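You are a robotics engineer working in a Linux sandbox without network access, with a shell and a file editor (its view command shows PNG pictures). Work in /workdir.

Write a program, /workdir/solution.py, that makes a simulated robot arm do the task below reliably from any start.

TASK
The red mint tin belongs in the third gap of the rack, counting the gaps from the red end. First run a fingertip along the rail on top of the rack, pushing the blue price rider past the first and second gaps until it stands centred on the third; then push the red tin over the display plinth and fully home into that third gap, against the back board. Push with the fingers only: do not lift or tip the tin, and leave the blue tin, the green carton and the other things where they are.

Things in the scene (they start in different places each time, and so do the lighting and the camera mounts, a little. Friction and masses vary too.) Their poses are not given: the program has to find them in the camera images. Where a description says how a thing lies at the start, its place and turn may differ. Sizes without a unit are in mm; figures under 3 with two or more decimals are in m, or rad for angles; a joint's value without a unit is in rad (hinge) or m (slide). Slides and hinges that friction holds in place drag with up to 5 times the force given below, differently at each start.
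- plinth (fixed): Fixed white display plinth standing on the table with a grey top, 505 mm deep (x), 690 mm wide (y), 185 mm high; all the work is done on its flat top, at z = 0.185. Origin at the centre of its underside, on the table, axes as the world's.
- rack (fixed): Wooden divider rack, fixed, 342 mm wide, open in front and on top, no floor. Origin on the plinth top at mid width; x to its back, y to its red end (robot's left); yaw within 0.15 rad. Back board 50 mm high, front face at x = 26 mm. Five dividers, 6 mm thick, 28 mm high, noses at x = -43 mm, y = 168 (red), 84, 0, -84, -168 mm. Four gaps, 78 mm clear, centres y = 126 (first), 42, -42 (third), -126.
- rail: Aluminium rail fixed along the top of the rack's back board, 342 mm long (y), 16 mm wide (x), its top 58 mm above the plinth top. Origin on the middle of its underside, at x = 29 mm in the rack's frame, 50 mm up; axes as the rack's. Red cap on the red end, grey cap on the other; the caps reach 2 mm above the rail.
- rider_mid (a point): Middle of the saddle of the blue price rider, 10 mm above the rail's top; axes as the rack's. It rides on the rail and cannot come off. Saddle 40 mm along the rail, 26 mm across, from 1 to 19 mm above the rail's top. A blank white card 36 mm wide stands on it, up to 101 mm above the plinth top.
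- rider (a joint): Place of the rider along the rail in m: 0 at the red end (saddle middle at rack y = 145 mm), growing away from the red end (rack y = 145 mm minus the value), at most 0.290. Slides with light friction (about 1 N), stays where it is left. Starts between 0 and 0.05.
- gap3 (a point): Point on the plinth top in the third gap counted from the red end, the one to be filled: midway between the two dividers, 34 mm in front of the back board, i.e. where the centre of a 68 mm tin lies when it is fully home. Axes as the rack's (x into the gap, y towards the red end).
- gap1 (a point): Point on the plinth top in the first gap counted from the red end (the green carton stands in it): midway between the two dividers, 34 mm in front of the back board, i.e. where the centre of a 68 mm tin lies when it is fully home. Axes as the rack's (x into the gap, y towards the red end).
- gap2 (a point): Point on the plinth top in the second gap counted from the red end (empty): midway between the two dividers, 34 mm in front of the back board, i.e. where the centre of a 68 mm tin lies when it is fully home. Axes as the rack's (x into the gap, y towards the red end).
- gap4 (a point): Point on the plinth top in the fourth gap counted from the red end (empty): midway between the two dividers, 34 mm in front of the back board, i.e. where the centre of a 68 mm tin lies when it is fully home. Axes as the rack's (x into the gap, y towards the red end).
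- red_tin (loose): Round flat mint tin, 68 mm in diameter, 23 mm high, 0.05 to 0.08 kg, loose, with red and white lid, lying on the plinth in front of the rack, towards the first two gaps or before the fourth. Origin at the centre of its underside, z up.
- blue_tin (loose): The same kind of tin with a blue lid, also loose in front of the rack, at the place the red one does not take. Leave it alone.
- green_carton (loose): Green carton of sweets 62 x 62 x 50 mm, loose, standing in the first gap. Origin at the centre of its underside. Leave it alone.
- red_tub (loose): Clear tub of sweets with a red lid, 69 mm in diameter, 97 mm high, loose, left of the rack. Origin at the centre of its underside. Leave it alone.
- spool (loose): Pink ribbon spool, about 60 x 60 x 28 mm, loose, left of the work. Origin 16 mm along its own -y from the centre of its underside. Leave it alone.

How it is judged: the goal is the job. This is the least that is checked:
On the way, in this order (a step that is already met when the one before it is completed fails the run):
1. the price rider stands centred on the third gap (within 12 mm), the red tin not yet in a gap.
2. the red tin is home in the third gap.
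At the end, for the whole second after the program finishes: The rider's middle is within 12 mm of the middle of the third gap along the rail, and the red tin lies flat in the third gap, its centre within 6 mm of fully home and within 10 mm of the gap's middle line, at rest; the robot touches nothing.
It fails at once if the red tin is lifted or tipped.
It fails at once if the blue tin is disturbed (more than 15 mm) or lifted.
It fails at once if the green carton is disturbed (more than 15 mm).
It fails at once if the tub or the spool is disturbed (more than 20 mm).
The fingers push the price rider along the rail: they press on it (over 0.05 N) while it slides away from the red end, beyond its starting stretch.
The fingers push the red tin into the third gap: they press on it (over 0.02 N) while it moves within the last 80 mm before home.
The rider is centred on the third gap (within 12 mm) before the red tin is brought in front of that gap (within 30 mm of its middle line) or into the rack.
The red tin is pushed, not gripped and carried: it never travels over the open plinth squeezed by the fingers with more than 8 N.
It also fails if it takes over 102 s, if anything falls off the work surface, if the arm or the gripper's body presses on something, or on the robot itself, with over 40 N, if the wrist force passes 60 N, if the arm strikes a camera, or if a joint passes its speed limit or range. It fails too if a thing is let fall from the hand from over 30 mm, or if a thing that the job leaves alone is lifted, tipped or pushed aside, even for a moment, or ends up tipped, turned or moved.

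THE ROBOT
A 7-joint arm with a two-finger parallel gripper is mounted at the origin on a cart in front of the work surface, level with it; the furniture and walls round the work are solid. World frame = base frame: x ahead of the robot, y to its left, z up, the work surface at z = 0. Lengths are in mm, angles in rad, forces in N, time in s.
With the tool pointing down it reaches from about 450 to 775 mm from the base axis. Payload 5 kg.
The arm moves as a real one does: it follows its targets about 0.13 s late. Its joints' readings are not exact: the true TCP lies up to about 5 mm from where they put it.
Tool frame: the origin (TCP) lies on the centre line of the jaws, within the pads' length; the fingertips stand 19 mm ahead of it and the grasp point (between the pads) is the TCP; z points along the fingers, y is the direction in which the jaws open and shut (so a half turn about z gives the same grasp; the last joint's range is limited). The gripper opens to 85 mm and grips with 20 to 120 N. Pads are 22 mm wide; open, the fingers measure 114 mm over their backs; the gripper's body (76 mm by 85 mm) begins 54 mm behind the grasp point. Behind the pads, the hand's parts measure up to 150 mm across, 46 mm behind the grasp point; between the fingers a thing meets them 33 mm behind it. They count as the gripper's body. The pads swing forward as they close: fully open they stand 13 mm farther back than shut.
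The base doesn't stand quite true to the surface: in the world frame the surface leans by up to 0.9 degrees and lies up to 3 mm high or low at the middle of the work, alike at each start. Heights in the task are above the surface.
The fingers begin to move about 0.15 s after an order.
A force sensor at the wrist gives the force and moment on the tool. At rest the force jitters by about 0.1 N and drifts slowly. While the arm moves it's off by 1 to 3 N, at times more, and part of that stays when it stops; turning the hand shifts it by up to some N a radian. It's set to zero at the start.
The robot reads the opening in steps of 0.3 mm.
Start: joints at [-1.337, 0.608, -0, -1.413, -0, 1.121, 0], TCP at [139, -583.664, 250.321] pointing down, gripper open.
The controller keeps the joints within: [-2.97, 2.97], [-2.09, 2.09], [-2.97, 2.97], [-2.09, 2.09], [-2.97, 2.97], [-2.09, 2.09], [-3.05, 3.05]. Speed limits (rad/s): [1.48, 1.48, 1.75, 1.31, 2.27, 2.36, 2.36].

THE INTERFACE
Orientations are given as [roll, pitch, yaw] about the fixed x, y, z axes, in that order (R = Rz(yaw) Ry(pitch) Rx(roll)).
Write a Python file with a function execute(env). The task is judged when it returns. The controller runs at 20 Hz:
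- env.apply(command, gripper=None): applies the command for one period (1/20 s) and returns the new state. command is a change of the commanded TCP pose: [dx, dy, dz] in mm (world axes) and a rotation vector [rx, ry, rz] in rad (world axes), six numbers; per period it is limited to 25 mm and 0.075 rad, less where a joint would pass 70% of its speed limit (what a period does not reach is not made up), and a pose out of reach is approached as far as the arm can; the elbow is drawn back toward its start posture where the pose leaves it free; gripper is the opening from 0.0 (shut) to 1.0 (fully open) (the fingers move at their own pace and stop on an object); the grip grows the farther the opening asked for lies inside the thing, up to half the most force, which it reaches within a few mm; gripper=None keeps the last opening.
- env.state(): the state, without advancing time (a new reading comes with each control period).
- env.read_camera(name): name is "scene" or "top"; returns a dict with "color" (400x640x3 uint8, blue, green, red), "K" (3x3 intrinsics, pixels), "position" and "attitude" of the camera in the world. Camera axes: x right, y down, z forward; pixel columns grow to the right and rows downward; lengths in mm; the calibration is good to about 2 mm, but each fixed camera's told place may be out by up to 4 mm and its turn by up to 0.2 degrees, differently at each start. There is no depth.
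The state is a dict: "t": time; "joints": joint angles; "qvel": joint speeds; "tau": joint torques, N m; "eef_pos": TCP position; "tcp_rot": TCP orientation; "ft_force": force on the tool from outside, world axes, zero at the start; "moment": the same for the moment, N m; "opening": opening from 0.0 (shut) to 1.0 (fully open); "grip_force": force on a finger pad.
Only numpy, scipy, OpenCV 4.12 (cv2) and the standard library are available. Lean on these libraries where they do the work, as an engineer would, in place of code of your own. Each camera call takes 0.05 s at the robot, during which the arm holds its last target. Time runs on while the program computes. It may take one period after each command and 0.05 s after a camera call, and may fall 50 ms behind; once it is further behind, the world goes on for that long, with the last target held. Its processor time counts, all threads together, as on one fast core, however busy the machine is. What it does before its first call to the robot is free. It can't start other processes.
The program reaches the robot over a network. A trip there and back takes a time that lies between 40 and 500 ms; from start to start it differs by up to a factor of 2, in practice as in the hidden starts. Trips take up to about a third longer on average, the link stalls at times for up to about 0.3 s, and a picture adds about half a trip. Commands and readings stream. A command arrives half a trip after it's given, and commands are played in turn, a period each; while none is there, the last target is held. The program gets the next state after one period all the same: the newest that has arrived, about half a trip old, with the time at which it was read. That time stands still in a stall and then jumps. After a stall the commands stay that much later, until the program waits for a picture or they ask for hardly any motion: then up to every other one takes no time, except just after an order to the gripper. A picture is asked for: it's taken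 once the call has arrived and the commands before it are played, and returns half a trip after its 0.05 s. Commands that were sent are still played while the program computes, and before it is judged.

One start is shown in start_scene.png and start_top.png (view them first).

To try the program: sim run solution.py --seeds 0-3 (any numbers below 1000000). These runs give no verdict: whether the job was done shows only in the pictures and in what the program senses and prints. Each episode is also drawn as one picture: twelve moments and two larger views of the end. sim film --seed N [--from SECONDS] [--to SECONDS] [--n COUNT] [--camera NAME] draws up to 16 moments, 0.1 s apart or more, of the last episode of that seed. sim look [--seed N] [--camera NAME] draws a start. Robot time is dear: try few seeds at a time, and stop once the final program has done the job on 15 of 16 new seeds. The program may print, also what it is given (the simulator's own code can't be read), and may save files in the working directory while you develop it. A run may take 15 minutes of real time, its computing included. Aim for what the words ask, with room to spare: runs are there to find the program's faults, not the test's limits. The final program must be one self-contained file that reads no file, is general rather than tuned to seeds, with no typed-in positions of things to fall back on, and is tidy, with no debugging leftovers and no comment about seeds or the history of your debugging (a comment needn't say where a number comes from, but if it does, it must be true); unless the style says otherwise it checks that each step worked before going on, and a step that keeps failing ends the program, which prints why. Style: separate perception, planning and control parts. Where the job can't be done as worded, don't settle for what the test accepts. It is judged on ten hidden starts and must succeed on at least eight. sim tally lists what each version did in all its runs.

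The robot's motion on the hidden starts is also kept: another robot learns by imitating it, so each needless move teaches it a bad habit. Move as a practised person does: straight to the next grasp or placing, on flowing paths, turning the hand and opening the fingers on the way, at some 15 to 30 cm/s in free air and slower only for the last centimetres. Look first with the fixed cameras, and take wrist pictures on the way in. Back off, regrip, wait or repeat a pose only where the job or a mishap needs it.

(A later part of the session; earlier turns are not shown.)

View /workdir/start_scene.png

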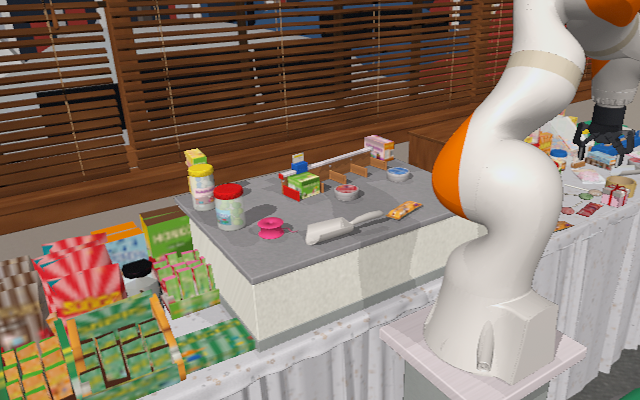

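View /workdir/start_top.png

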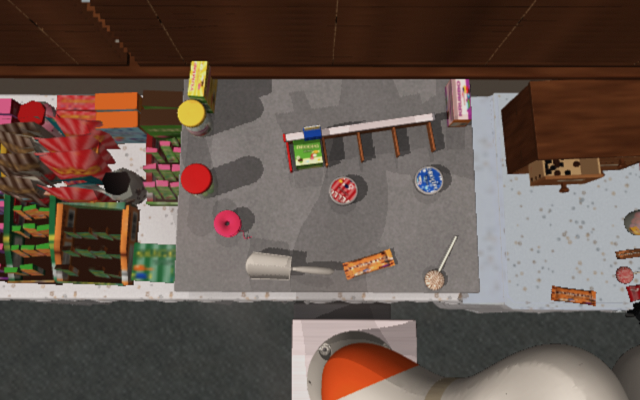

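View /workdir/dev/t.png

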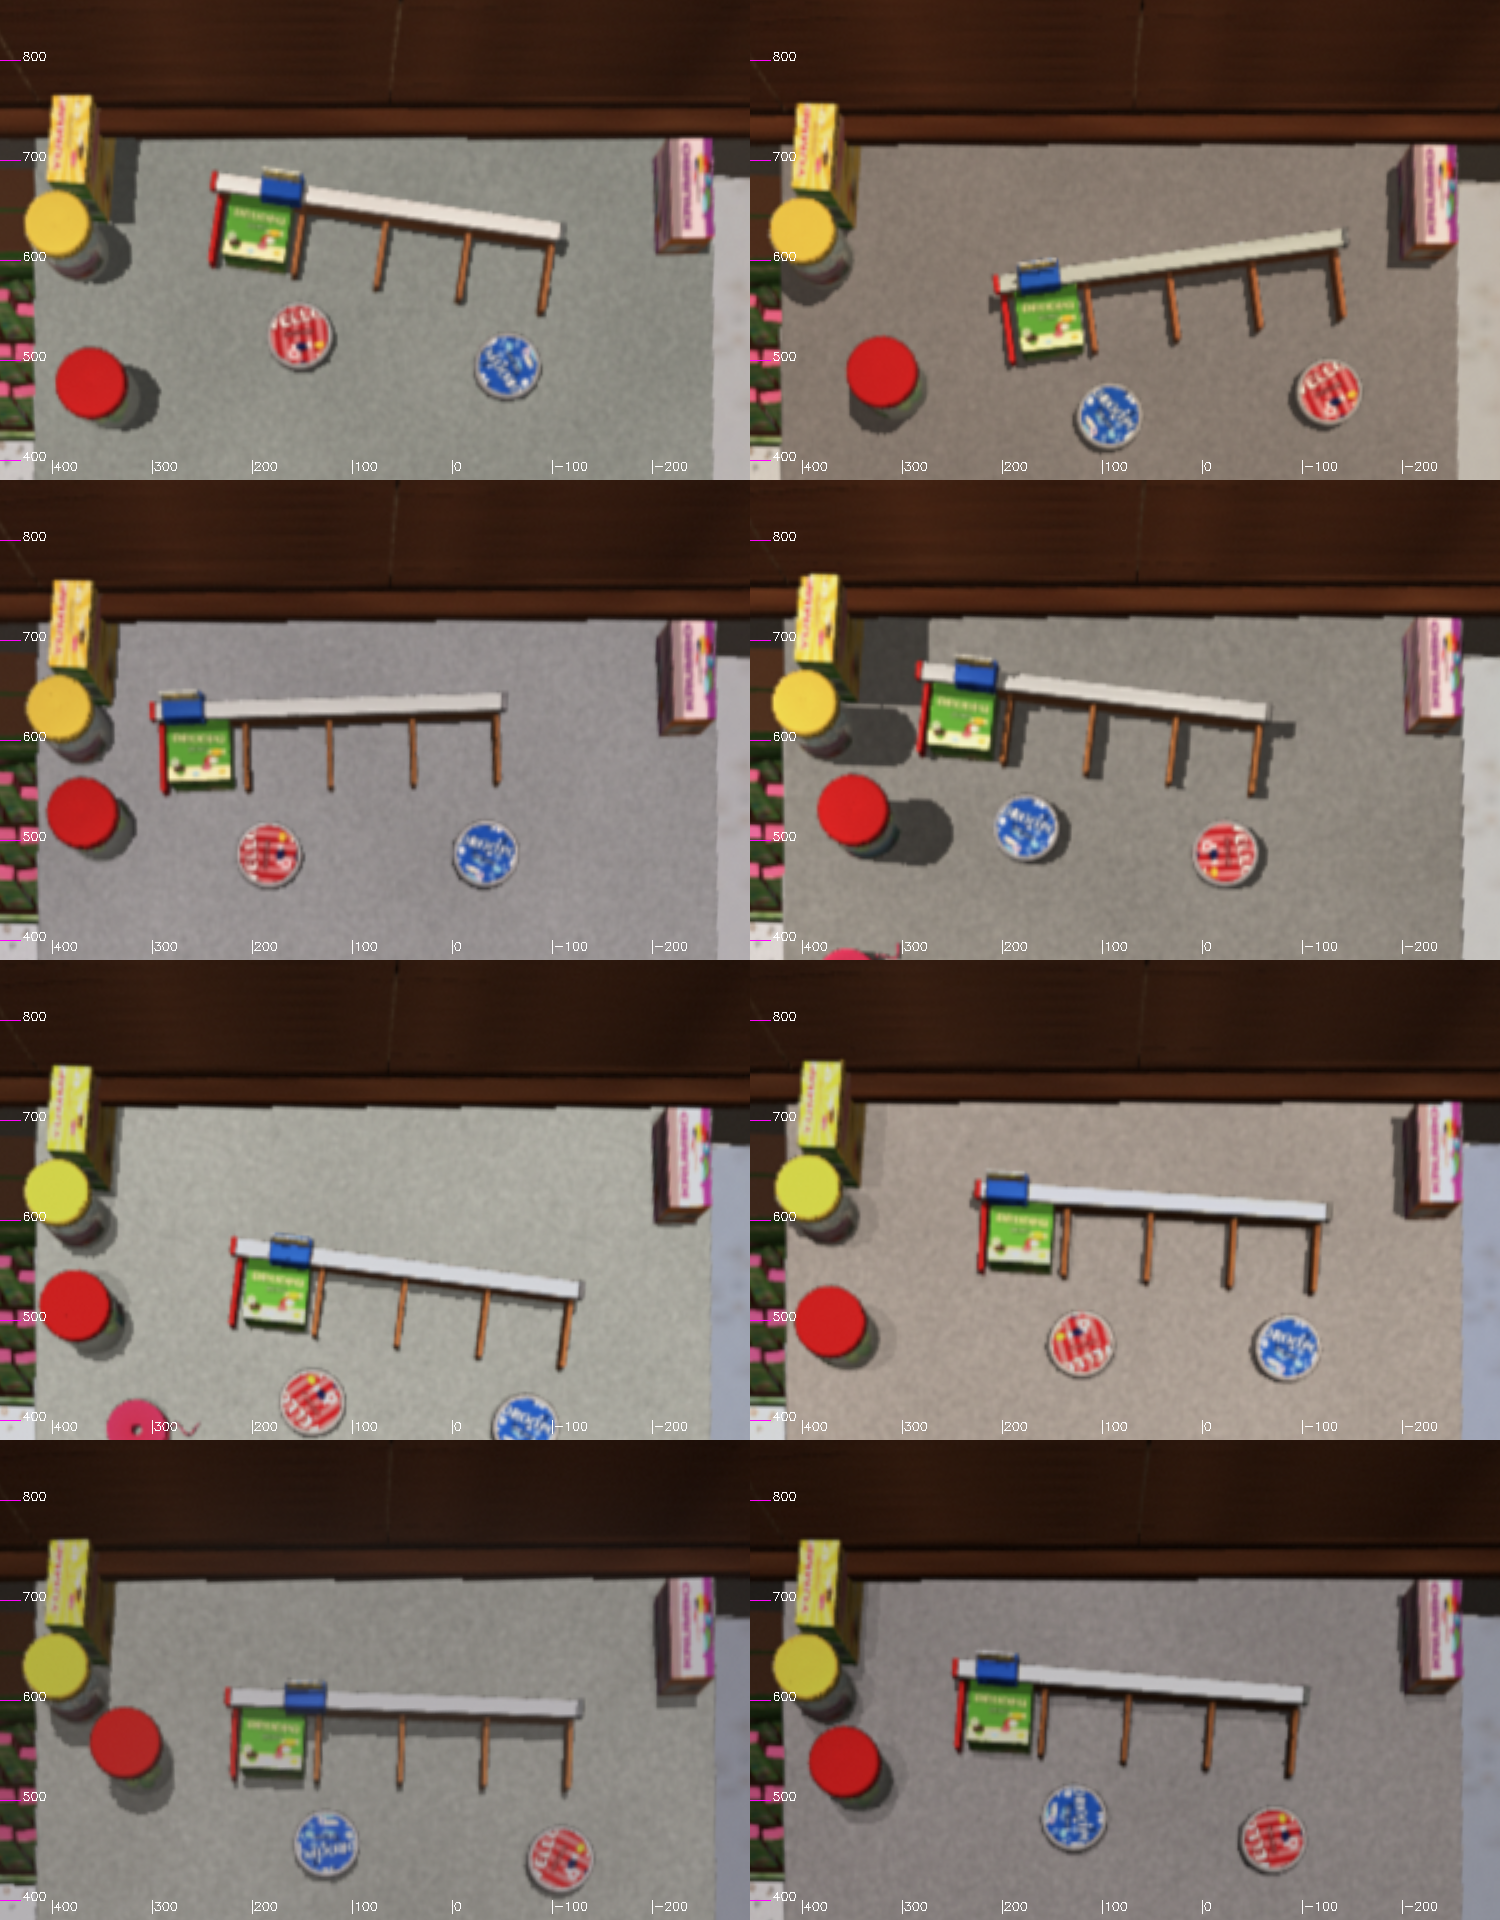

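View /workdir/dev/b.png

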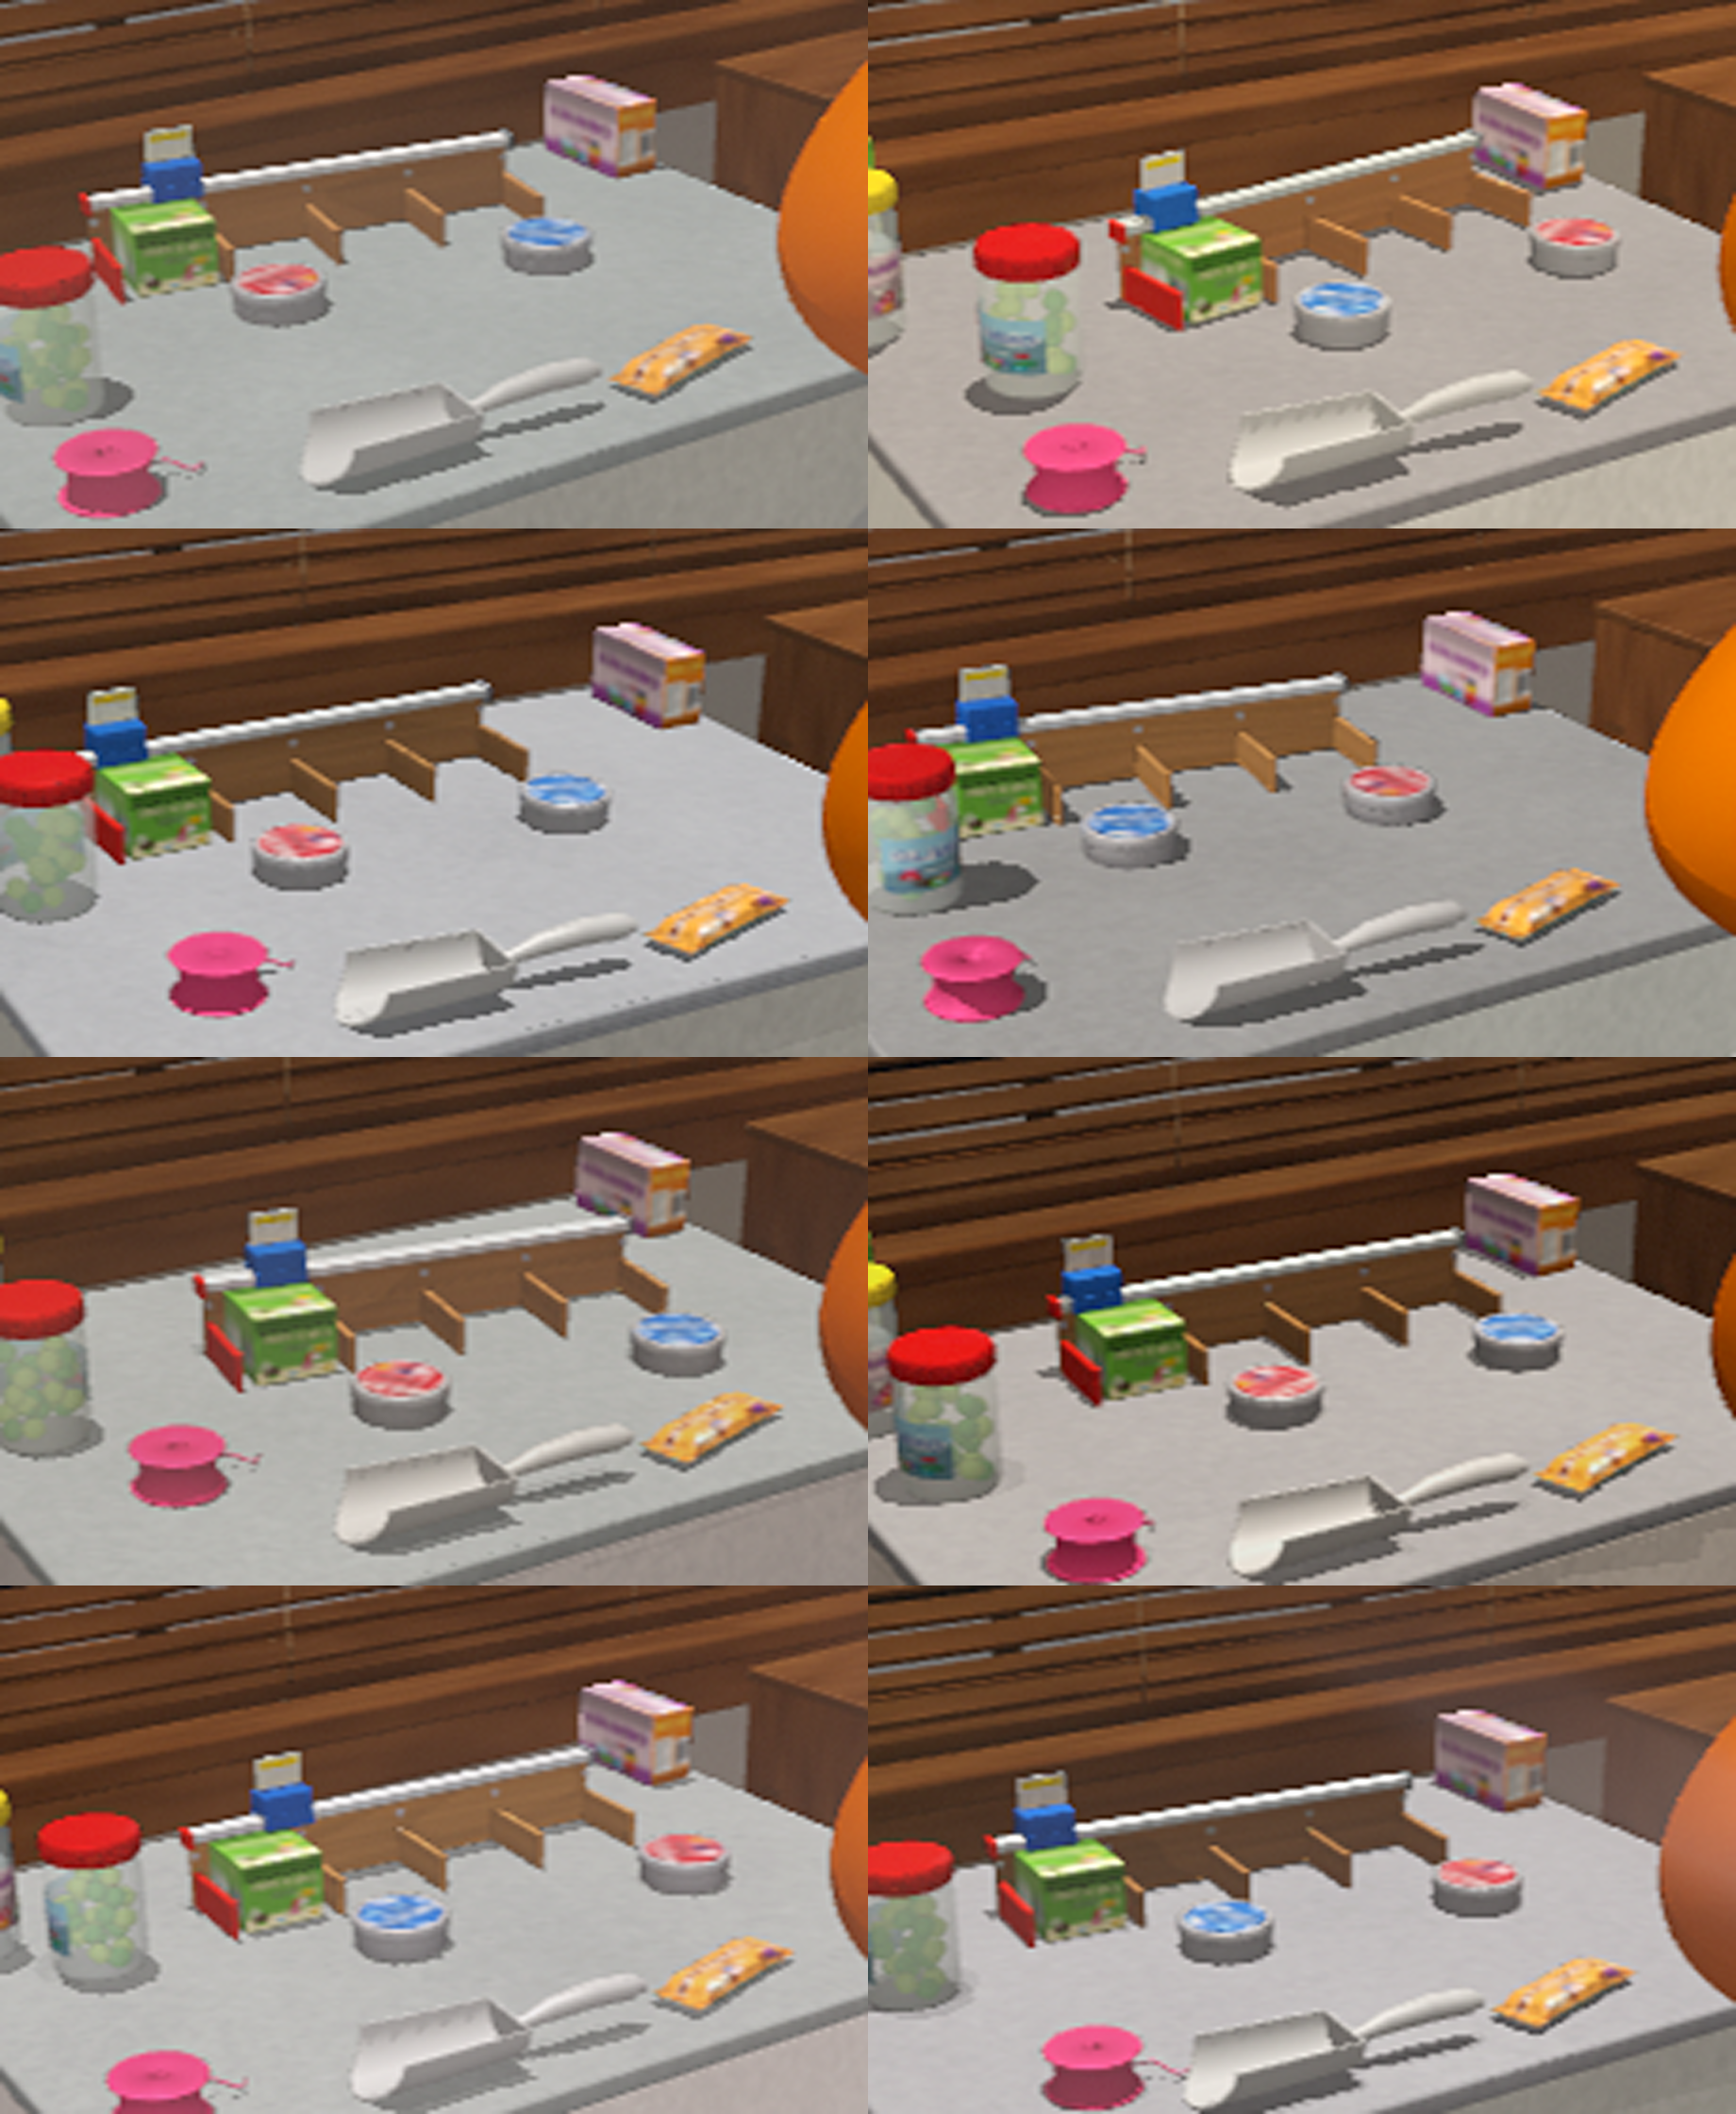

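```bash
cd /workdir; cat > dev/p1.py <<'E'
"""Slide the price rider to the third gap of the rack, then push the red tin into that gap.

Lengths are in mm, angles in rad, forces in N. "Rack coordinates" have their origin on the
plinth top at the rack's mid width, x towards the back board and y towards the red end.
"""
from dataclasses import dataclass, replace

import cv2
import numpy as np
from scipy.interpolate import BSpline
from scipy.ndimage import map_coordinates
from scipy.optimize import minimize
from scipy.spatial.transform import Rotation

cv2.setNumThreads(1)

# Dimensions of the things, in rack coordinates.
PLINTH_TOP = 185.0
WOOD_DIVIDERS_Y = (84.0, 0.0, -84.0, -168.0)
DIVIDER_HALF, DIVIDER_TOP, NOSE_X, BOARD_X = 3.0, 28.0, -43.0, 26.0
RAIL_X, RAIL_HALF, RAIL_BOTTOM, RAIL_TOP = 29.0, 8.0, 50.0, 58.0
SADDLE_HALF_X, SADDLE_HALF_Y, SADDLE_TOP, CARD_TOP = 13.0, 20.0, 77.0, 101.0
RIDER_TRAVEL = 145.0
TIN_RADIUS, TIN_TOP, LABEL_RADIUS = 34.0, 23.0, 30.0
GAP_Y, HOME_X = -42.0, BOARD_X - TIN_RADIUS


class StepFailed(Exception):
    """A step of the job could not be completed."""


def heading(angle):
    """Unit vectors in the plane for one angle or an array of angles."""
    return np.stack([np.cos(angle), np.sin(angle)], axis=-1)


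# ---------------------------------------------------------------------------- perception

@dataclass(frozen=True)
class Rack:
    """Pose of the rack on the plinth, in the world."""
    x: float
    y: float
    yaw: float

    def turn(self):
        return Rotation.from_euler("z", self.yaw).as_matrix()

    def to_world(self, points):
        return np.asarray(points, float) @ self.turn().T + [self.x, self.y, PLINTH_TOP]

    def to_local(self, points):
        return (np.asarray(points, float) - [self.x, self.y, PLINTH_TOP]) @ self.turn()


class View:
    """One picture, its colour features and its projection."""

    def __init__(self, shot, shift=(0.0, 0.0)):
        self.K, self.origin = np.array(shot["K"], float), np.array(shot["position"], float)
        self.K[:2, 2] += shift
        self.R = Rotation.from_euler("xyz", shot["attitude"]).as_matrix()
        b, g, r = cv2.split(shot["color"].astype(np.float32))
        self.light = np.minimum(b, np.minimum(g, r))
        self.warm = r - b
        self.blue = b - r
        hue, saturation, value = cv2.split(cv2.cvtColor(shot["color"], cv2.COLOR_BGR2HSV))
        vivid = (saturation > 70) & (value > 60)
        self.is_red = (vivid & ((hue < 5) | (hue > 168))).astype(np.float32)
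        self.is_blue = (vivid & (hue > 95) & (hue < 125)).astype(np.float32)
        self.is_wood = (vivid & (saturation > 100) & (hue >= 5) & (hue < 20)).astype(np.float32)

    def project(self, points):
        rays = (points - self.origin) @ self.R @ self.K.T
        return rays[..., :2] / rays[..., 2:]

    @staticmethod
    def sample(feature, pixels):
        return map_coordinates(feature, [pixels[..., 1], pixels[..., 0]], order=1, mode="nearest")

    def plan_view(self, feature, rack, height, xs, ys):
        """The feature on a level grid in rack coordinates; rows run along xs."""
        grid = np.stack(np.meshgrid(xs, ys, [height], indexing="ij"), axis=-1)[:, :, 0]
        pixels = self.project(rack.to_world(grid)).astype(np.float32)
        return cv2.remap(feature, pixels, None, cv2.INTER_LINEAR)

    def contrast(self, feature, rack, edges, shift=(0.0, 0.0)):
        """Mean step of the feature across straight edges, left minus right as they run."""
        ends = self.project(rack.to_world(edges)) + shift
        along = ends[:, 1] - ends[:, 0]
        left = 0.7 * along[:, ::-1] * [1, -1] / np.linalg.norm(along, axis=1, keepdims=True)
        pixels = ends[:, 0] + np.linspace(0, 1, 40)[:, None, None] * along
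        return np.mean(self.sample(feature, pixels + left) - self.sample(feature, pixels - left))


def maximise(score, start, steps):
    """Local maximum of score near start."""
    simplex = np.vstack([start, start + np.diag(steps)])
    options = {"initial_simplex": simplex, "xatol": 0.02, "fatol": 0.02}
    return minimize(lambda p: -score(p), start, method="Nelder-Mead", options=options).x


def match_rack(top):
    """Rough rack pose: the comb of wooden dividers, matched over the arm's reach."""
    step = 2.0
    comb_x, comb_y = np.arange(-56, 16, step), np.arange(-190, 100, step)
    on_divider = np.abs(comb_y[:, None] - WOOD_DIVIDERS_Y).min(axis=1) <= DIVIDER_HALF
    comb = np.outer(comb_x >= NOSE_X, on_divider).astype(np.float32)
    xs, ys = np.arange(300, 850, step), np.arange(-500, 500, step)
    best_score, best = 0.45, None
    for yaw in np.linspace(-0.18, 0.18, 13):
        axes = Rack(0.0, 0.0, yaw)
        wood = top.plan_view(top.is_wood, axes, DIVIDER_TOP, xs, ys)
        _, score, _, (col, row) = cv2.minMaxLoc(cv2.matchTemplate(wood, comb, cv2.TM_CCOEFF_NORMED))
        if score > best_score:
            x, y, _ = axes.to_world([xs[row] - comb_x[0], ys[col] - comb_y[0], 0.0])
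            best_score, best = score, Rack(x, y, yaw)
    if best is None:
        raise StepFailed("the rack is not to be seen in the top picture")
    return best


def find_rack(top):
    """Rack pose, fitted to the dividers' tops and to the rail's front edge."""
    near, far, z = NOSE_X + 4, BOARD_X - 14, DIVIDER_TOP
    dividers = []
    for y in WOOD_DIVIDERS_Y:
        dividers.append([(near, y - DIVIDER_HALF, z), (far, y - DIVIDER_HALF, z)])
        dividers.append([(far, y + DIVIDER_HALF, z), (near, y + DIVIDER_HALF, z)])
    rail = [[(RAIL_X - RAIL_HALF, 60, RAIL_BOTTOM), (RAIL_X - RAIL_HALF, -160, RAIL_BOTTOM)]]

    def score(p):
        rack = Rack(p[0], p[1], p[2] / 100)
        return top.contrast(top.warm, rack, dividers) + top.contrast(top.light, rack, rail)

    rough = match_rack(top)
    starts = [np.array([rough.x + dx, rough.y, 100 * rough.yaw]) for dx in np.arange(-6, 7)]
    x, y, yaw = maximise(score, max(starts, key=score), [1.0, 1.0, 1.0])
    return Rack(x, y, yaw / 100)


def align_to_rack(shot, rack):
    """Pixel shift that lays the rack's outline on its picture in the scene camera."""
    view = View(shot)
    wood = []
    for y in WOOD_DIVIDERS_Y[1:]:
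        left, right = y + DIVIDER_HALF, y - DIVIDER_HALF
        wood.append([(NOSE_X, right, 2), (NOSE_X, right, 20)])
        wood.append([(BOARD_X - 5, left, 0), (NOSE_X + 5, left, 0)])
        wood.append([(BOARD_X, y + 40, 0), (BOARD_X, y + 8, 0)])
    rail = [[(RAIL_X - RAIL_HALF, 60, RAIL_BOTTOM), (RAIL_X - RAIL_HALF, -160, RAIL_BOTTOM)]]

    def score(shift):
        return (view.contrast(view.warm, rack, wood, shift)
                + 0.3 * view.contrast(view.light, rack, rail, shift))

    starts = [np.array([u, v], float) for u in range(-6, 7) for v in range(-6, 7)]
    return maximise(score, max(starts, key=score), [0.5, 0.5])


def find_rider(view, rack):
    """Rack y of the rider's middle, from the saddle's end that faces away from the red end."""
    x = RAIL_X - SADDLE_HALF_X
    ys = np.arange(-RIDER_TRAVEL - 30, RIDER_TRAVEL + 30, 0.5)
    heights = np.linspace(RAIL_TOP + 4, SADDLE_TOP - 3, 6)
    face = rack.to_world([[(x, y, z) for y in ys] for z in heights])
    pixels = view.project(face)
    saddle = np.flatnonzero(view.sample(view.is_blue, pixels).mean(axis=0) > 0.5)
    if len(saddle) < 40:
        raise StepFailed("the price rider is not to be seen on the rail")
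    blue = view.sample(view.blue, pixels).mean(axis=0)
    half = 0.5 * (np.median(blue[saddle]) + blue[max(saddle[0] - 12, 0)])
    inside = saddle[np.argmax(blue[saddle] > half)]
    while blue[inside - 1] > half:
        inside -= 1
    return ys[inside] + SADDLE_HALF_Y


def find_tin(top, rack, colour):
    """Rack x, y of the tin whose printed label has the given colour mask."""
    xs, ys = np.arange(-260.0, 50.0), np.arange(-260.0, 240.0)
    mask = (top.plan_view(colour, rack, TIN_TOP, xs, ys) > 0.5).astype(np.uint8)
    closed = cv2.morphologyEx(mask, cv2.MORPH_CLOSE, np.ones((7, 7), np.uint8))
    found = []
    for outline in cv2.findContours(closed, cv2.RETR_EXTERNAL, cv2.CHAIN_APPROX_NONE)[0]:
        (col, row), radius = cv2.minEnclosingCircle(outline)
        if abs(radius - LABEL_RADIUS) > 5:
            continue
        disc = cv2.circle(np.zeros_like(mask), (round(col), round(row)), int(radius) - 3, 1, -1)
        roundness = cv2.contourArea(cv2.convexHull(outline)) / (np.pi * radius ** 2)
        plain = cv2.mean(mask, disc)[0] > 0.94
        if roundness > 0.7 and not plain:
            found.append((abs(radius - LABEL_RADIUS), xs[0] + row, ys[0] + col, radius, roundness, cv2.mean(mask, disc)[0]))
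    if not found:
        raise StepFailed("a tin is not to be seen in front of the rack")
    print(np.round(found,2))
    return np.array(min(found)[1:3])
E
cat > dev/tp.py <<'E'
import pickle,time,sys,glob
sys.path.insert(0,'dev')
from p1 import *
T=[]
for k in range(8):
    d=pickle.load(open(f'dev/cap_{k}.pkl','rb'))
    t=time.process_time()
    top=View(d['top']); r=find_rack(top); t1=time.process_time()
    sh=align_to_rack(d['scene'],r); sc=View(d['scene'],sh)
    a=find_tin(top,r,top.is_red); b=find_tin(top,r,top.is_blue)
    print(k,np.round([r.x,r.y,r.yaw],3),sh.round(1),find_rider(top,r),find_rider(sc,r),a.round(1),b.round(1),round(t1-t,2),round(time.process_time()-t,2))
    row=[]
    for v,n in((top,'top'),(sc,'scene')):
        c=v.project(r.to_world([-30,0,20])).astype(int)-[95,55]
        im=cv2.resize(d[n]['color'][c[1]:c[1]+110,c[0]:c[0]+190],None,fx=5,fy=5,interpolation=cv2.INTER_CUBIC)
        def L(P):
            q=(v.project(r.to_world(P))-c+.5)*5-.5
            cv2.polylines(im,[(q*16).astype(np.int32)],True,(0,255,255),1,cv2.LINE_AA,4)
        for y in WOOD_DIVIDERS_Y:
            L([(-43,y-3,28),(26,y-3,28),(26,y+3,28),(-43,y+3,28)])
            if n=='scene': L([(-43,y-3,28),(-43,y-3,0),(-43,y+3,0),(26,y+3,0),(26,y+3,28),(-43,y+3,28)])
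        L([(21,171,50),(21,-171,50),(37,-171,58),(37,171,58)])
        y=find_rider(top,r); L([(16,y-20,59),(16,y-20,77),(42,y-20,77),(42,y+20,77),(16,y+20,77),(16,y+20,59)])
        for p in(a,b): L(np.c_[p+34*heading(np.linspace(0,6.28,40)),np.full(40,23)])
        row.append(im)
    T.append(np.hstack(row))
cv2.imwrite('dev/t.png',np.vstack(T[:4]));cv2.imwrite('dev/b.png',np.vstack(T[4:]))
E
python dev/tp.py
```

View /workdir/dev/t.png

```text
[[   0.43 -102.66   69.66   30.43    0.91    0.82]]
[[ 8.0000e-02 -1.0282e+02 -1.4247e+02  2.9920e+01  9.1000e-01  7.6000e-01]]
0 [ 6.18243e+02  6.78030e+01 -1.46000e-01] [2.3 1.5] 104.5 105.0 [-102.7   69.7] [-102.8 -142.5] 0.2 0.28
[[   0.26 -115.48 -144.47   29.74    0.92    0.75]]
[[   1.15 -109.95   77.65   28.85    0.92    0.69]]
1 [5.65127e+02 2.81790e+01 1.35000e-01] [0. 0.] 130.0 129.0 [-115.5 -144.5] [-109.9   77.7] 0.18 0.24
[[   0.2  -109.65   64.12   29.8     0.93    0.81]]
[[   0.43 -115.66 -154.28   29.57    0.92    0.79]]
2 [5.98639e+02 1.21040e+02 2.80000e-02] [-1.9 -0.8] 140.5 142.5 [-109.6   64.1] [-115.7 -154.3] 0.13 0.2
[[   0.34 -107.66 -148.98   30.34    0.92    0.8 ]]
[[   0.44 -106.16   52.38   29.56    0.91    0.75]]
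3 [ 6.12880e+02  1.09666e+02 -1.22000e-01] [-0.2  1.9] 116.0 116.0 [-107.7 -149. ] [-106.2   52.4] 0.16 0.23
[[   0.14 -109.22   76.71   29.86    0.92    0.74]]
[[   0.67 -107.5  -139.75   29.33    0.92    0.75]]
4 [ 5.18191e+02  4.84520e+01 -1.27000e-01] [-1.4 -1. ] 115.0 116.0 [-109.2   76.7] [-107.5 -139.8] 0.17 0.24
[[   0.23 -109.88   61.79   29.77    0.92    0.72]]
[[   0.78 -101.79 -146.47   29.22    0.9     0.71]]
5 [ 5.84187e+02  5.07980e+01 -6.40000e-02] [-2.1 -0.9] 142.5 143.0 [-109.9   61.8] [-101.8 -146.5] 0.17 0.23
[[   0.44 -114.44 -164.3    29.56    0.93    0.74]]
[[   0.41 -107.04   72.48   29.59    0.9     0.78]]
6 [ 5.62755e+02  4.85670e+01 -3.30000e-02] [-1.3 -1.1] 96.5 97.5 [-114.4 -164.3] [-107.    72.5] 0.17 0.24
[[   0.25 -109.22 -156.81   30.25    0.92    0.79]]
[[   0.74 -103.3    45.3    29.26    0.92    0.77]]
7 [ 5.83678e+02  7.31860e+01 -7.80000e-02] [0.9 1.2] 130.5 131.0 [-109.2 -156.8] [-103.3   45.3] 0.17 0.24
```

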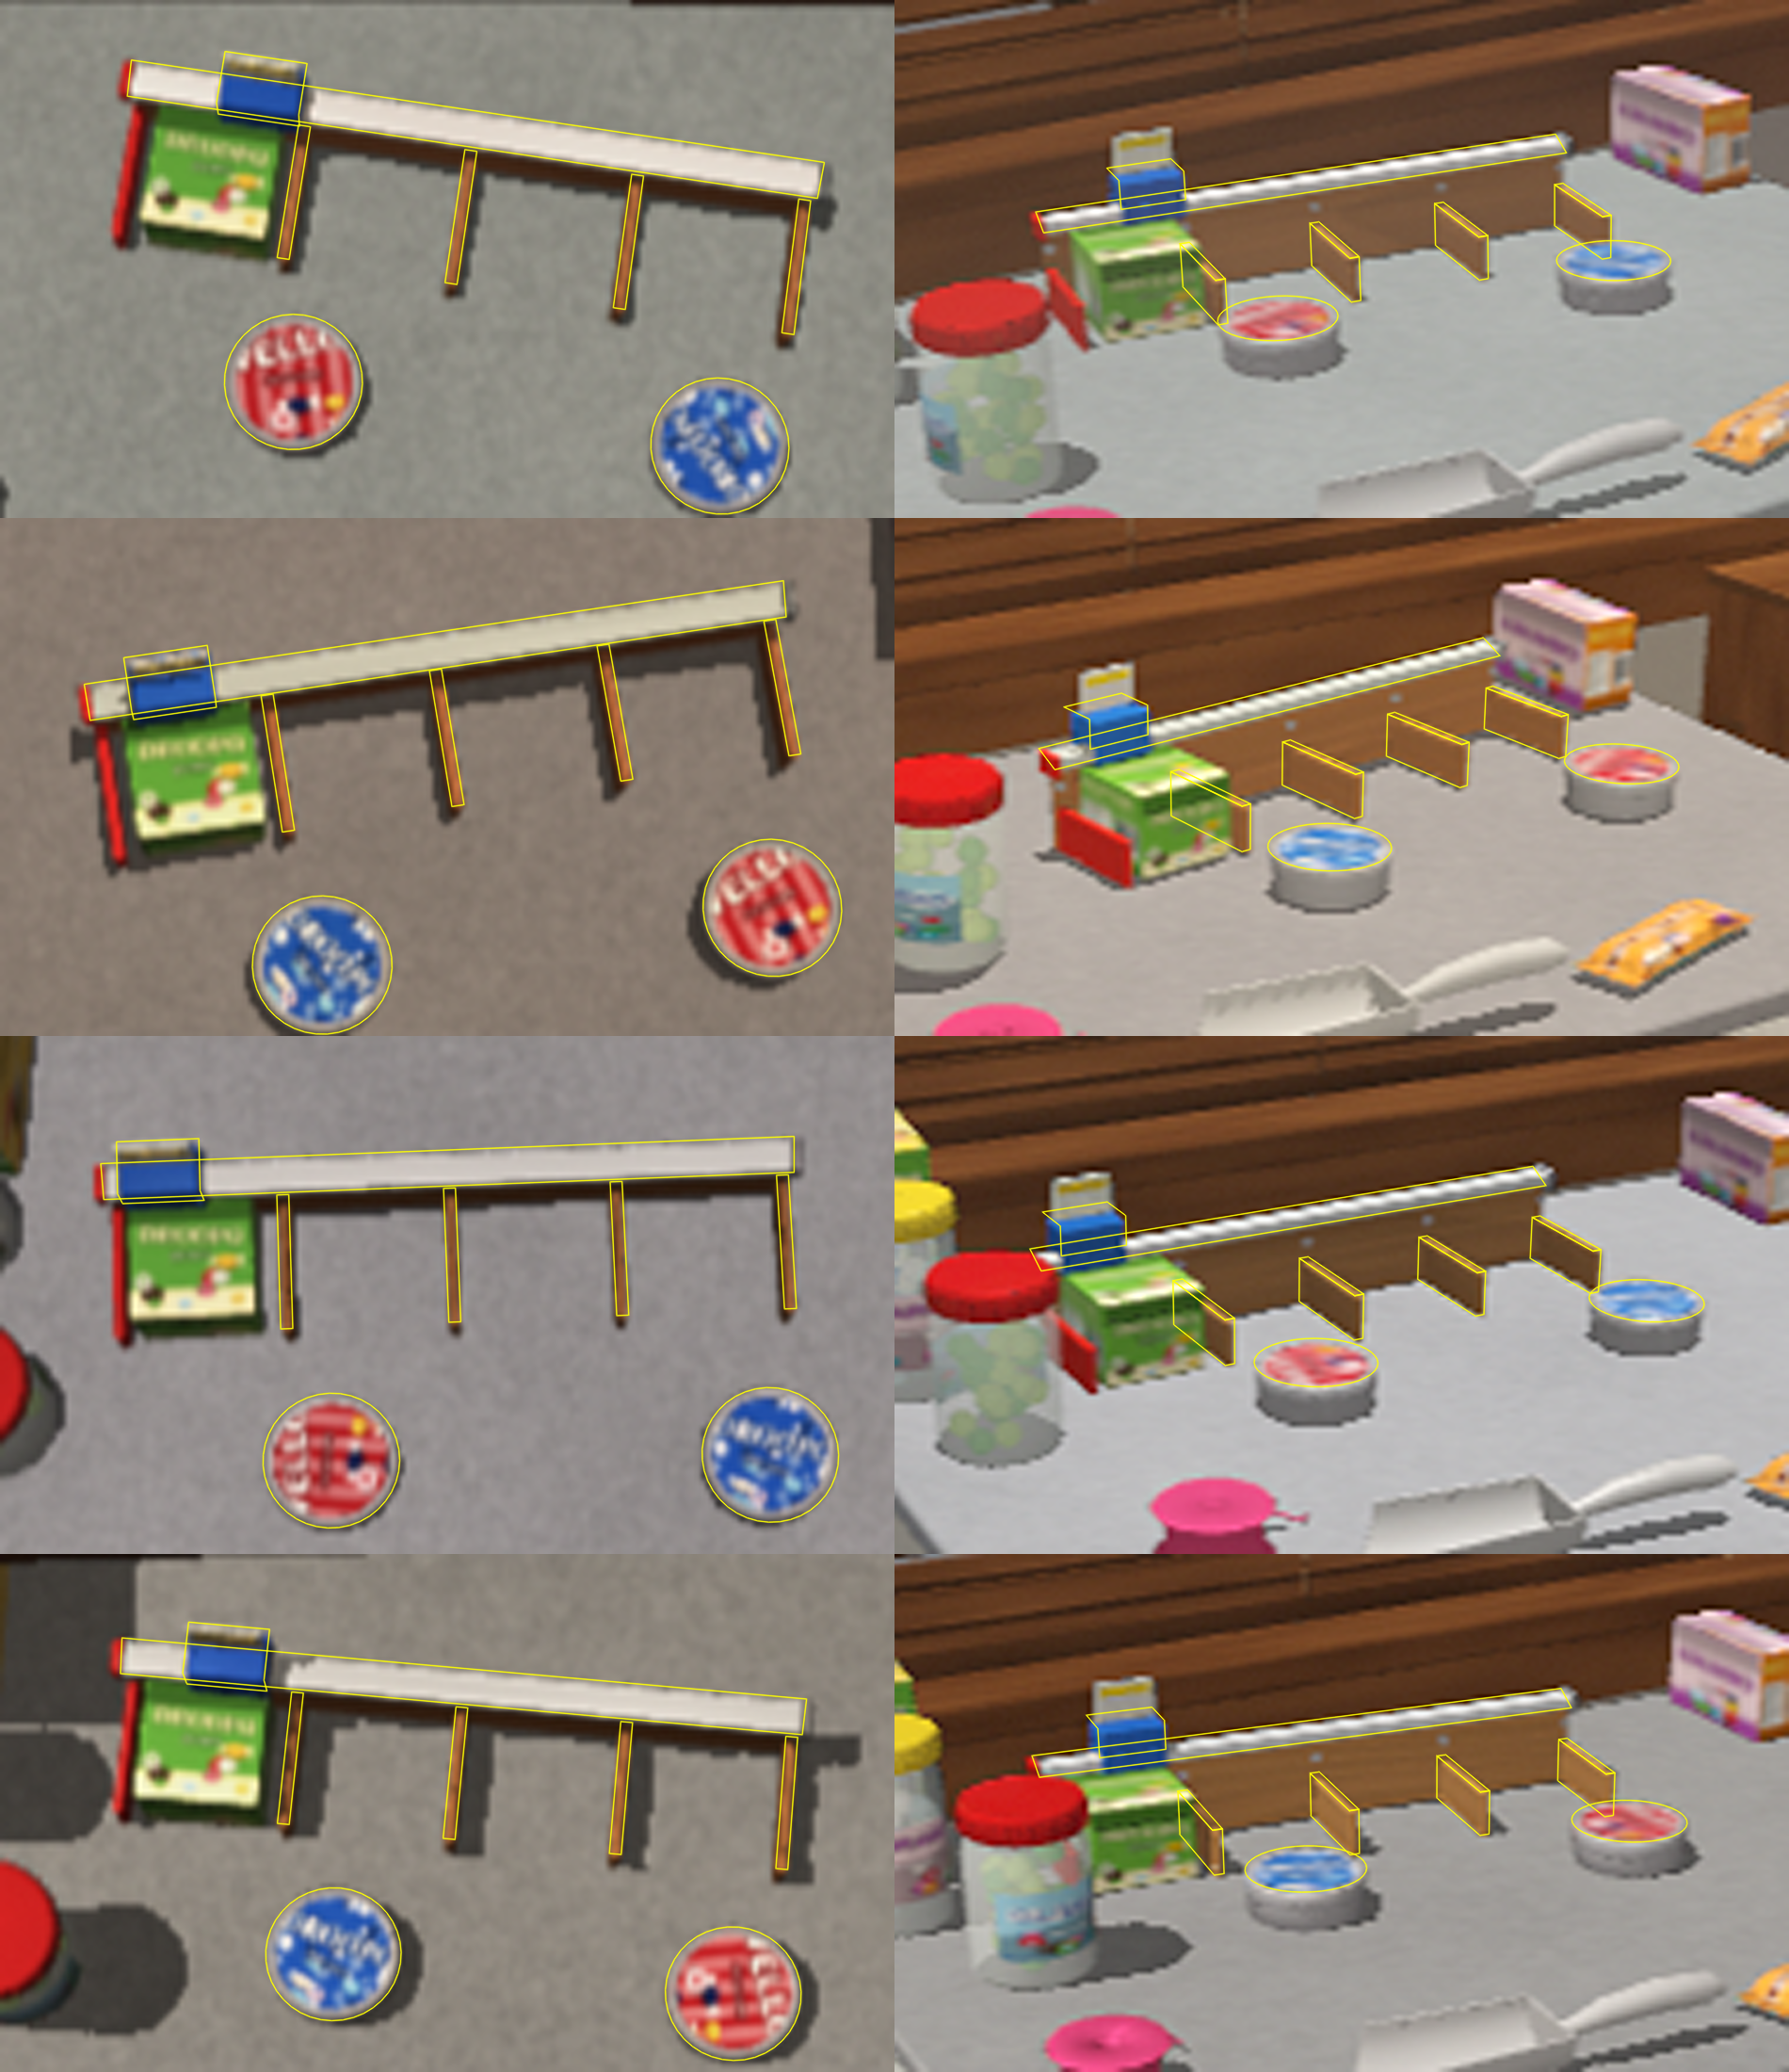

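```bash
cd /workdir; python - <<'E'
s=open('dev/p1.py').read()
s=s.replace("    print(np.round(found,2))\n","").replace(", radius, roundness, cv2.mean(mask, disc)[0]))","))").replace("min(found)[1:3]","min(found)[1:]")
open('dev/p1.py','w').write(s)
E
cat > dev/p2.py <<'E'


# ---------------------------------------------------------------------------- planning
# A hand pose is [x, y, z, yaw]: the point midway between the shut fingertips, in the world,
# and the heading of the tool's x axis. A path is an array of closely spaced hand poses.

PERIOD = 0.05
TIP_AHEAD = 19.0
UPRIGHT_RADIUS = 415.0
MAX_ACCEL, MAX_TURN_RATE, MAX_RADIAL_SPEED = 600.0, 1.2, 190.0


def spline(controls, count=150):
    """Smooth path from the first to the last control pose, rounding those between."""
    controls = np.asarray(controls, float)
    degree = min(2, len(controls) - 1)
    chords = np.linspace(0, 1, len(controls) - degree + 1)
    knots = np.r_[[0.0] * degree, chords, [1.0] * degree]
    return BSpline(knots, controls, degree)(np.linspace(0, 1, count))


def schedule(legs, end_speed=0.0):
    """Hand poses, one per control period, flowing through legs of (path, top speed)."""
    path = np.vstack([leg for leg, _ in legs])
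    limit = np.concatenate([np.broadcast_to(speed, len(leg)) for leg, speed in legs]).astype(float)
    metric = [1, 1, 1, 60.0]
    keep = np.r_[True, np.linalg.norm(np.diff(path, axis=0) * metric, axis=1) > 1e-6]
    path, limit = path[keep], limit[keep]
    if len(path) < 3:
        return path[-1:]
    ds = np.linalg.norm(np.diff(path, axis=0) * metric, axis=1)
    s = np.r_[0, np.cumsum(ds)]
    tangent = np.gradient(path, s, axis=0)
    bend = np.linalg.norm(np.gradient(tangent[:, :3], s, axis=0), axis=1)
    radial = np.abs(np.gradient(np.hypot(path[:, 0], path[:, 1]), s))
    speed = np.min([limit, np.sqrt(MAX_ACCEL / (bend + 1e-9)), MAX_RADIAL_SPEED / (radial + 1e-9),
                    MAX_TURN_RATE / (np.abs(tangent[:, 3]) + 1e-9)], axis=0)
    speed[0], speed[-1] = 0.0, end_speed
    for i in range(1, len(s)):
        speed[i] = min(speed[i], np.sqrt(speed[i - 1] ** 2 + 2 * MAX_ACCEL * ds[i - 1]))
    for i in range(len(s) - 2, -1, -1):
        speed[i] = min(speed[i], np.sqrt(speed[i + 1] ** 2 + 2 * MAX_ACCEL * ds[i]))
    times = np.r_[0, np.cumsum(2 * ds / (speed[1:] + speed[:-1]))]
    ticks = np.linspace(0, times[-1], int(np.ceil(times[-1] / PERIOD)) + 1)[1:]
    return np.column_stack([np.interp(ticks, times, column) for column in path.T])


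def tool_pose(pose):
    """TCP position and rotation for a hand pose; near the base the hand leans to spare the elbow."""
    radius = np.hypot(pose[0], pose[1])
    lean = max(0.0, UPRIGHT_RADIUS - radius) / 330.0
    rotation = (Rotation.from_rotvec(lean * np.array([-pose[1], pose[0], 0.0]) / radius)
                * Rotation.from_euler("xyz", [np.pi, 0.0, pose[3]]))
    return pose[:3] - rotation.apply([0.0, 0.0, TIP_AHEAD]), rotation
E
cat > dev/p3.py <<'E'


class Arm:
    def __init__(self, env):
        self.env = env
        self.state = env.state()
        self.pose = self.measured()

    def measured(self):
        rotation = Rotation.from_euler("xyz", self.state["tcp_rot"])
        return np.r_[self.state["eef_pos"] + rotation.apply([0, 0, TIP_AHEAD]), self.state["tcp_rot"][2]]

    def step(self, pose, opening=None):
        (p0, r0), (p1, r1) = tool_pose(self.pose), tool_pose(pose)
        self.state = self.env.apply(np.r_[p1 - p0, (r1 * r0.inv()).as_rotvec()], opening)
        self.pose = np.array(pose)
        LOG.append(np.r_[self.state['t'],self.pose,self.measured(),self.state['ft_force'],self.state['opening'],self.state['joints']])
LOG=[]
def execute(env):
    import os
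    arm=Arm(env)
    top=View(env.read_camera('top')); r=find_rack(top)
    def P(x,y,z,yaw): return np.r_[r.to_world([x,y,z]),yaw+r.yaw]
    def go(c,v=250,o=None):
        for p in schedule([(spline([arm.pose]+c),v)]): arm.step(p,o)
    def wait(n):
        for i in range(n): arm.step(arm.pose)
    def probe(d,name,maxd=25):
        wait(14); f0=arm.state['ft_force'].copy(); print(name,'start err',(arm.measured()-arm.pose).round(2),f0.round(1))
        d=r.turn()@np.array(d,float); H=[]
        for i in range(int(maxd/0.15)):
            arm.step(arm.pose+np.r_[d*0.15,0]); f=-(arm.state['ft_force']-f0)@d
            H.append((f,*r.to_local(arm.measured()[:3])))
            if f>3: break
        wait(14); f=-(arm.state['ft_force']-f0)@d
        print(name,np.round(H[-6:],2).tolist(),'\n  settled',round(f,1),'cmd',r.to_local(arm.pose[:3]).round(2),'meas',r.to_local(arm.measured()[:3]).round(2),arm.state['opening'])
        go([arm.pose-np.r_[d*5,0]],50)
    s=arm.pose.copy(); h=-np.pi/2
    go([s+[40,20,110,0],[480,-400,340,h],P(29,-42,130,h),P(29,-42,68,h)],250,0.)
    probe([0,0,-1],'rail')
    go([P(29,-42,100,h),P(-20,-42,100,0),P(-20,-42,12,0)],150,0.)
    probe([0,0,-1],'floor shut')
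    go([P(-20,-42,12,0)],50,0.47); wait(10)
    probe([0,0,-1],'floor open')
    go([P(-10,-42,12,0),P(5,-42,12,0)],50,0.47)
    probe([1,0,0],'board')
    go([P(-110,-42,12,0)],100,0.47)
    probe([0,0,-1],'floor front')
    import pickle
    pickle.dump((np.array(LOG),env.read_camera('scene')),open('/workdir/dev/probe.pkl','wb'))
E
cat dev/p1.py dev/p2.py dev/p3.py > dev/probe.py; sim run dev/probe.py --seeds 2-3
```

```text
seed 2: stopped at 24.96 s: the arm or the gripper's body pressed on something with over 40 N (gripper body on rail_c0) (24.96 s, 0.08 s of it while the program computed)
  peaks (forces smoothed over 0.04 s; joint_speed as a share of its limit): {'wrist_N': 41.05, 'joint_speed': 0.46}
  printed:
    rail start err [-0.01 -0.    0.   -0.  ] [ 0.3 -0.3 -0.1]
    rail [[0.1, 28.99, -42.01, 60.8], [0.34, 28.99, -42.01, 60.65], [0.5, 28.99, -42.0, 60.48], [0.36, 28.99, -42.01, 60.36], [1.83, 28.99, -42.01, 60.21], [5.58, 29.01, -42.01, 60.16]] 
      settled 27.6 cmd [ 29.   -42.    58.85] meas [ 29.08 -42.    59.93] 0.0
    floor shut start err [-0.01 -0.    0.   -0.  ] [-0.2 -0.1 -0. ]
    floor shut [[0.14, -20.01, -42.0, 2.66], [0.22, -20.0, -42.01, 2.49], [0.16, -20.01, -42.01, 2.33], [0.14, -20.01, -42.01, 2.21], [0.36, -20.0, -42.01, 2.06], [5.46, -20.0, -42.01, 1.97]] 
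      settled 28.6 cmd [-20.  -42.    0.9] meas [-19.95 -41.99   1.76] 0.0
    floor open start err [-0.01 -0.    0.   -0.  ] [ 0.   0.1 -0.5]
    floor open [[0.45, -20.01, -42.0, 1.16], [0.59, -20.01, -42.0, 1.11], [0.54, -20.01, -42.0, 0.88], [0.64, -20.01, -42.01, 0.75], [0.5, -20.01, -42.0, 0.64], [4.01, -20.01, -42.0, 0.5]] 
      settled 30.5 cmd [-20.   -42.    -0.75] meas [-19.91 -42.02   0.18] 0.4694964871194379
    board start err [-1.89  0.25 -0.42  0.  ] [-27.6   2.2   6.6]
seed 3: ran (31.32 s, 0.12 s of it while the program computed)
  peaks (forces smoothed over 0.04 s; joint_speed as a share of its limit): {'wrist_N': 40.49, 'joint_speed': 0.47}
  printed:
    rail start err [-0.  0.  0.  0.] [-0.3  0.  -0.5]
    rail [[0.3, 29.0, -42.0, 60.81], [0.17, 28.99, -41.99, 60.68], [0.13, 29.0, -42.0, 60.61], [0.48, 29.0, -42.0, 60.38], [0.21, 28.99, -42.0, 60.23], [3.74, 29.0, -42.0, 60.09]] 
      settled 20.0 cmd [ 29.   -42.    59.15] meas [ 29.06 -41.99  59.92] 0.0
    floor shut start err [-0.01  0.   -0.    0.  ] [-0.6 -0.1 -0.9]
    floor shut [[0.5, -20.01, -42.0, 2.41], [0.42, -20.01, -42.0, 2.34], [0.63, -20.0, -42.0, 2.21], [0.48, -20.01, -42.0, 2.09], [0.37, -20.0, -42.0, 2.0], [7.24, -20.0, -42.0, 1.88]] 
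      settled 39.1 cmd [-20.   -42.     0.45] meas [-19.93 -41.99   1.61] 0.0
    floor open start err [-0.06  0.4  -0.16  0.  ] [ 1.3  5.  -5.7]
    floor open [[-0.01, -20.05, -41.6, 11.85], [0.02, -20.05, -41.6, 11.84], [-0.01, -20.05, -41.6, 11.84], [0.39, -20.04, -41.61, 11.83], [1.75, -20.01, -41.6, 11.8], [4.31, -20.0, -41.59, 11.74]] 
      settled 11.7 cmd [-20.  -42.   10.5] meas [-19.85 -41.57  10.77] 0.4694964871194379
    board start err [-0.46  0.37 -0.12  0.  ] [-6.4  4.2  0.1]
    board [[-0.99, 6.14, -41.64, 11.88], [-1.14, 6.29, -41.64, 11.88], [-1.15, 6.47, -41.63, 11.88], [-1.14, 6.56, -41.65, 11.88], [1.5, 6.72, -41.64, 11.88], [3.1, 6.72, -41.64, 11.86]] 
      settled 16.3 cmd [  8.15 -42.    12.  ] meas [  6.77 -41.63  11.84] 0.4694964871194379
    floor front start err [-0.01 -0.    0.    0.  ] [-0.5  0.1 -0.3]
    floor front [[-0.18, -110.01, -42.0, 0.83], [-0.29, -110.01, -42.0, 0.69], [-0.43, -110.01, -42.0, 0.54], [-0.04, -110.01, -42.0, 0.39], [0.33, -110.01, -41.99, 0.26], [8.4, -109.99, -42.02, 0.16]] 
      settled 29.9 cmd [-110.    -42.     -0.75] meas [-1.0991e+02 -4.2040e+01 -7.0000e-02] 0.4694964871194379
seed 2 drawn, picture: /workdir/pics/film_10_2.png
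seed 3 drawn, picture: /workdir/pics/film_10_3.png
2 run
```

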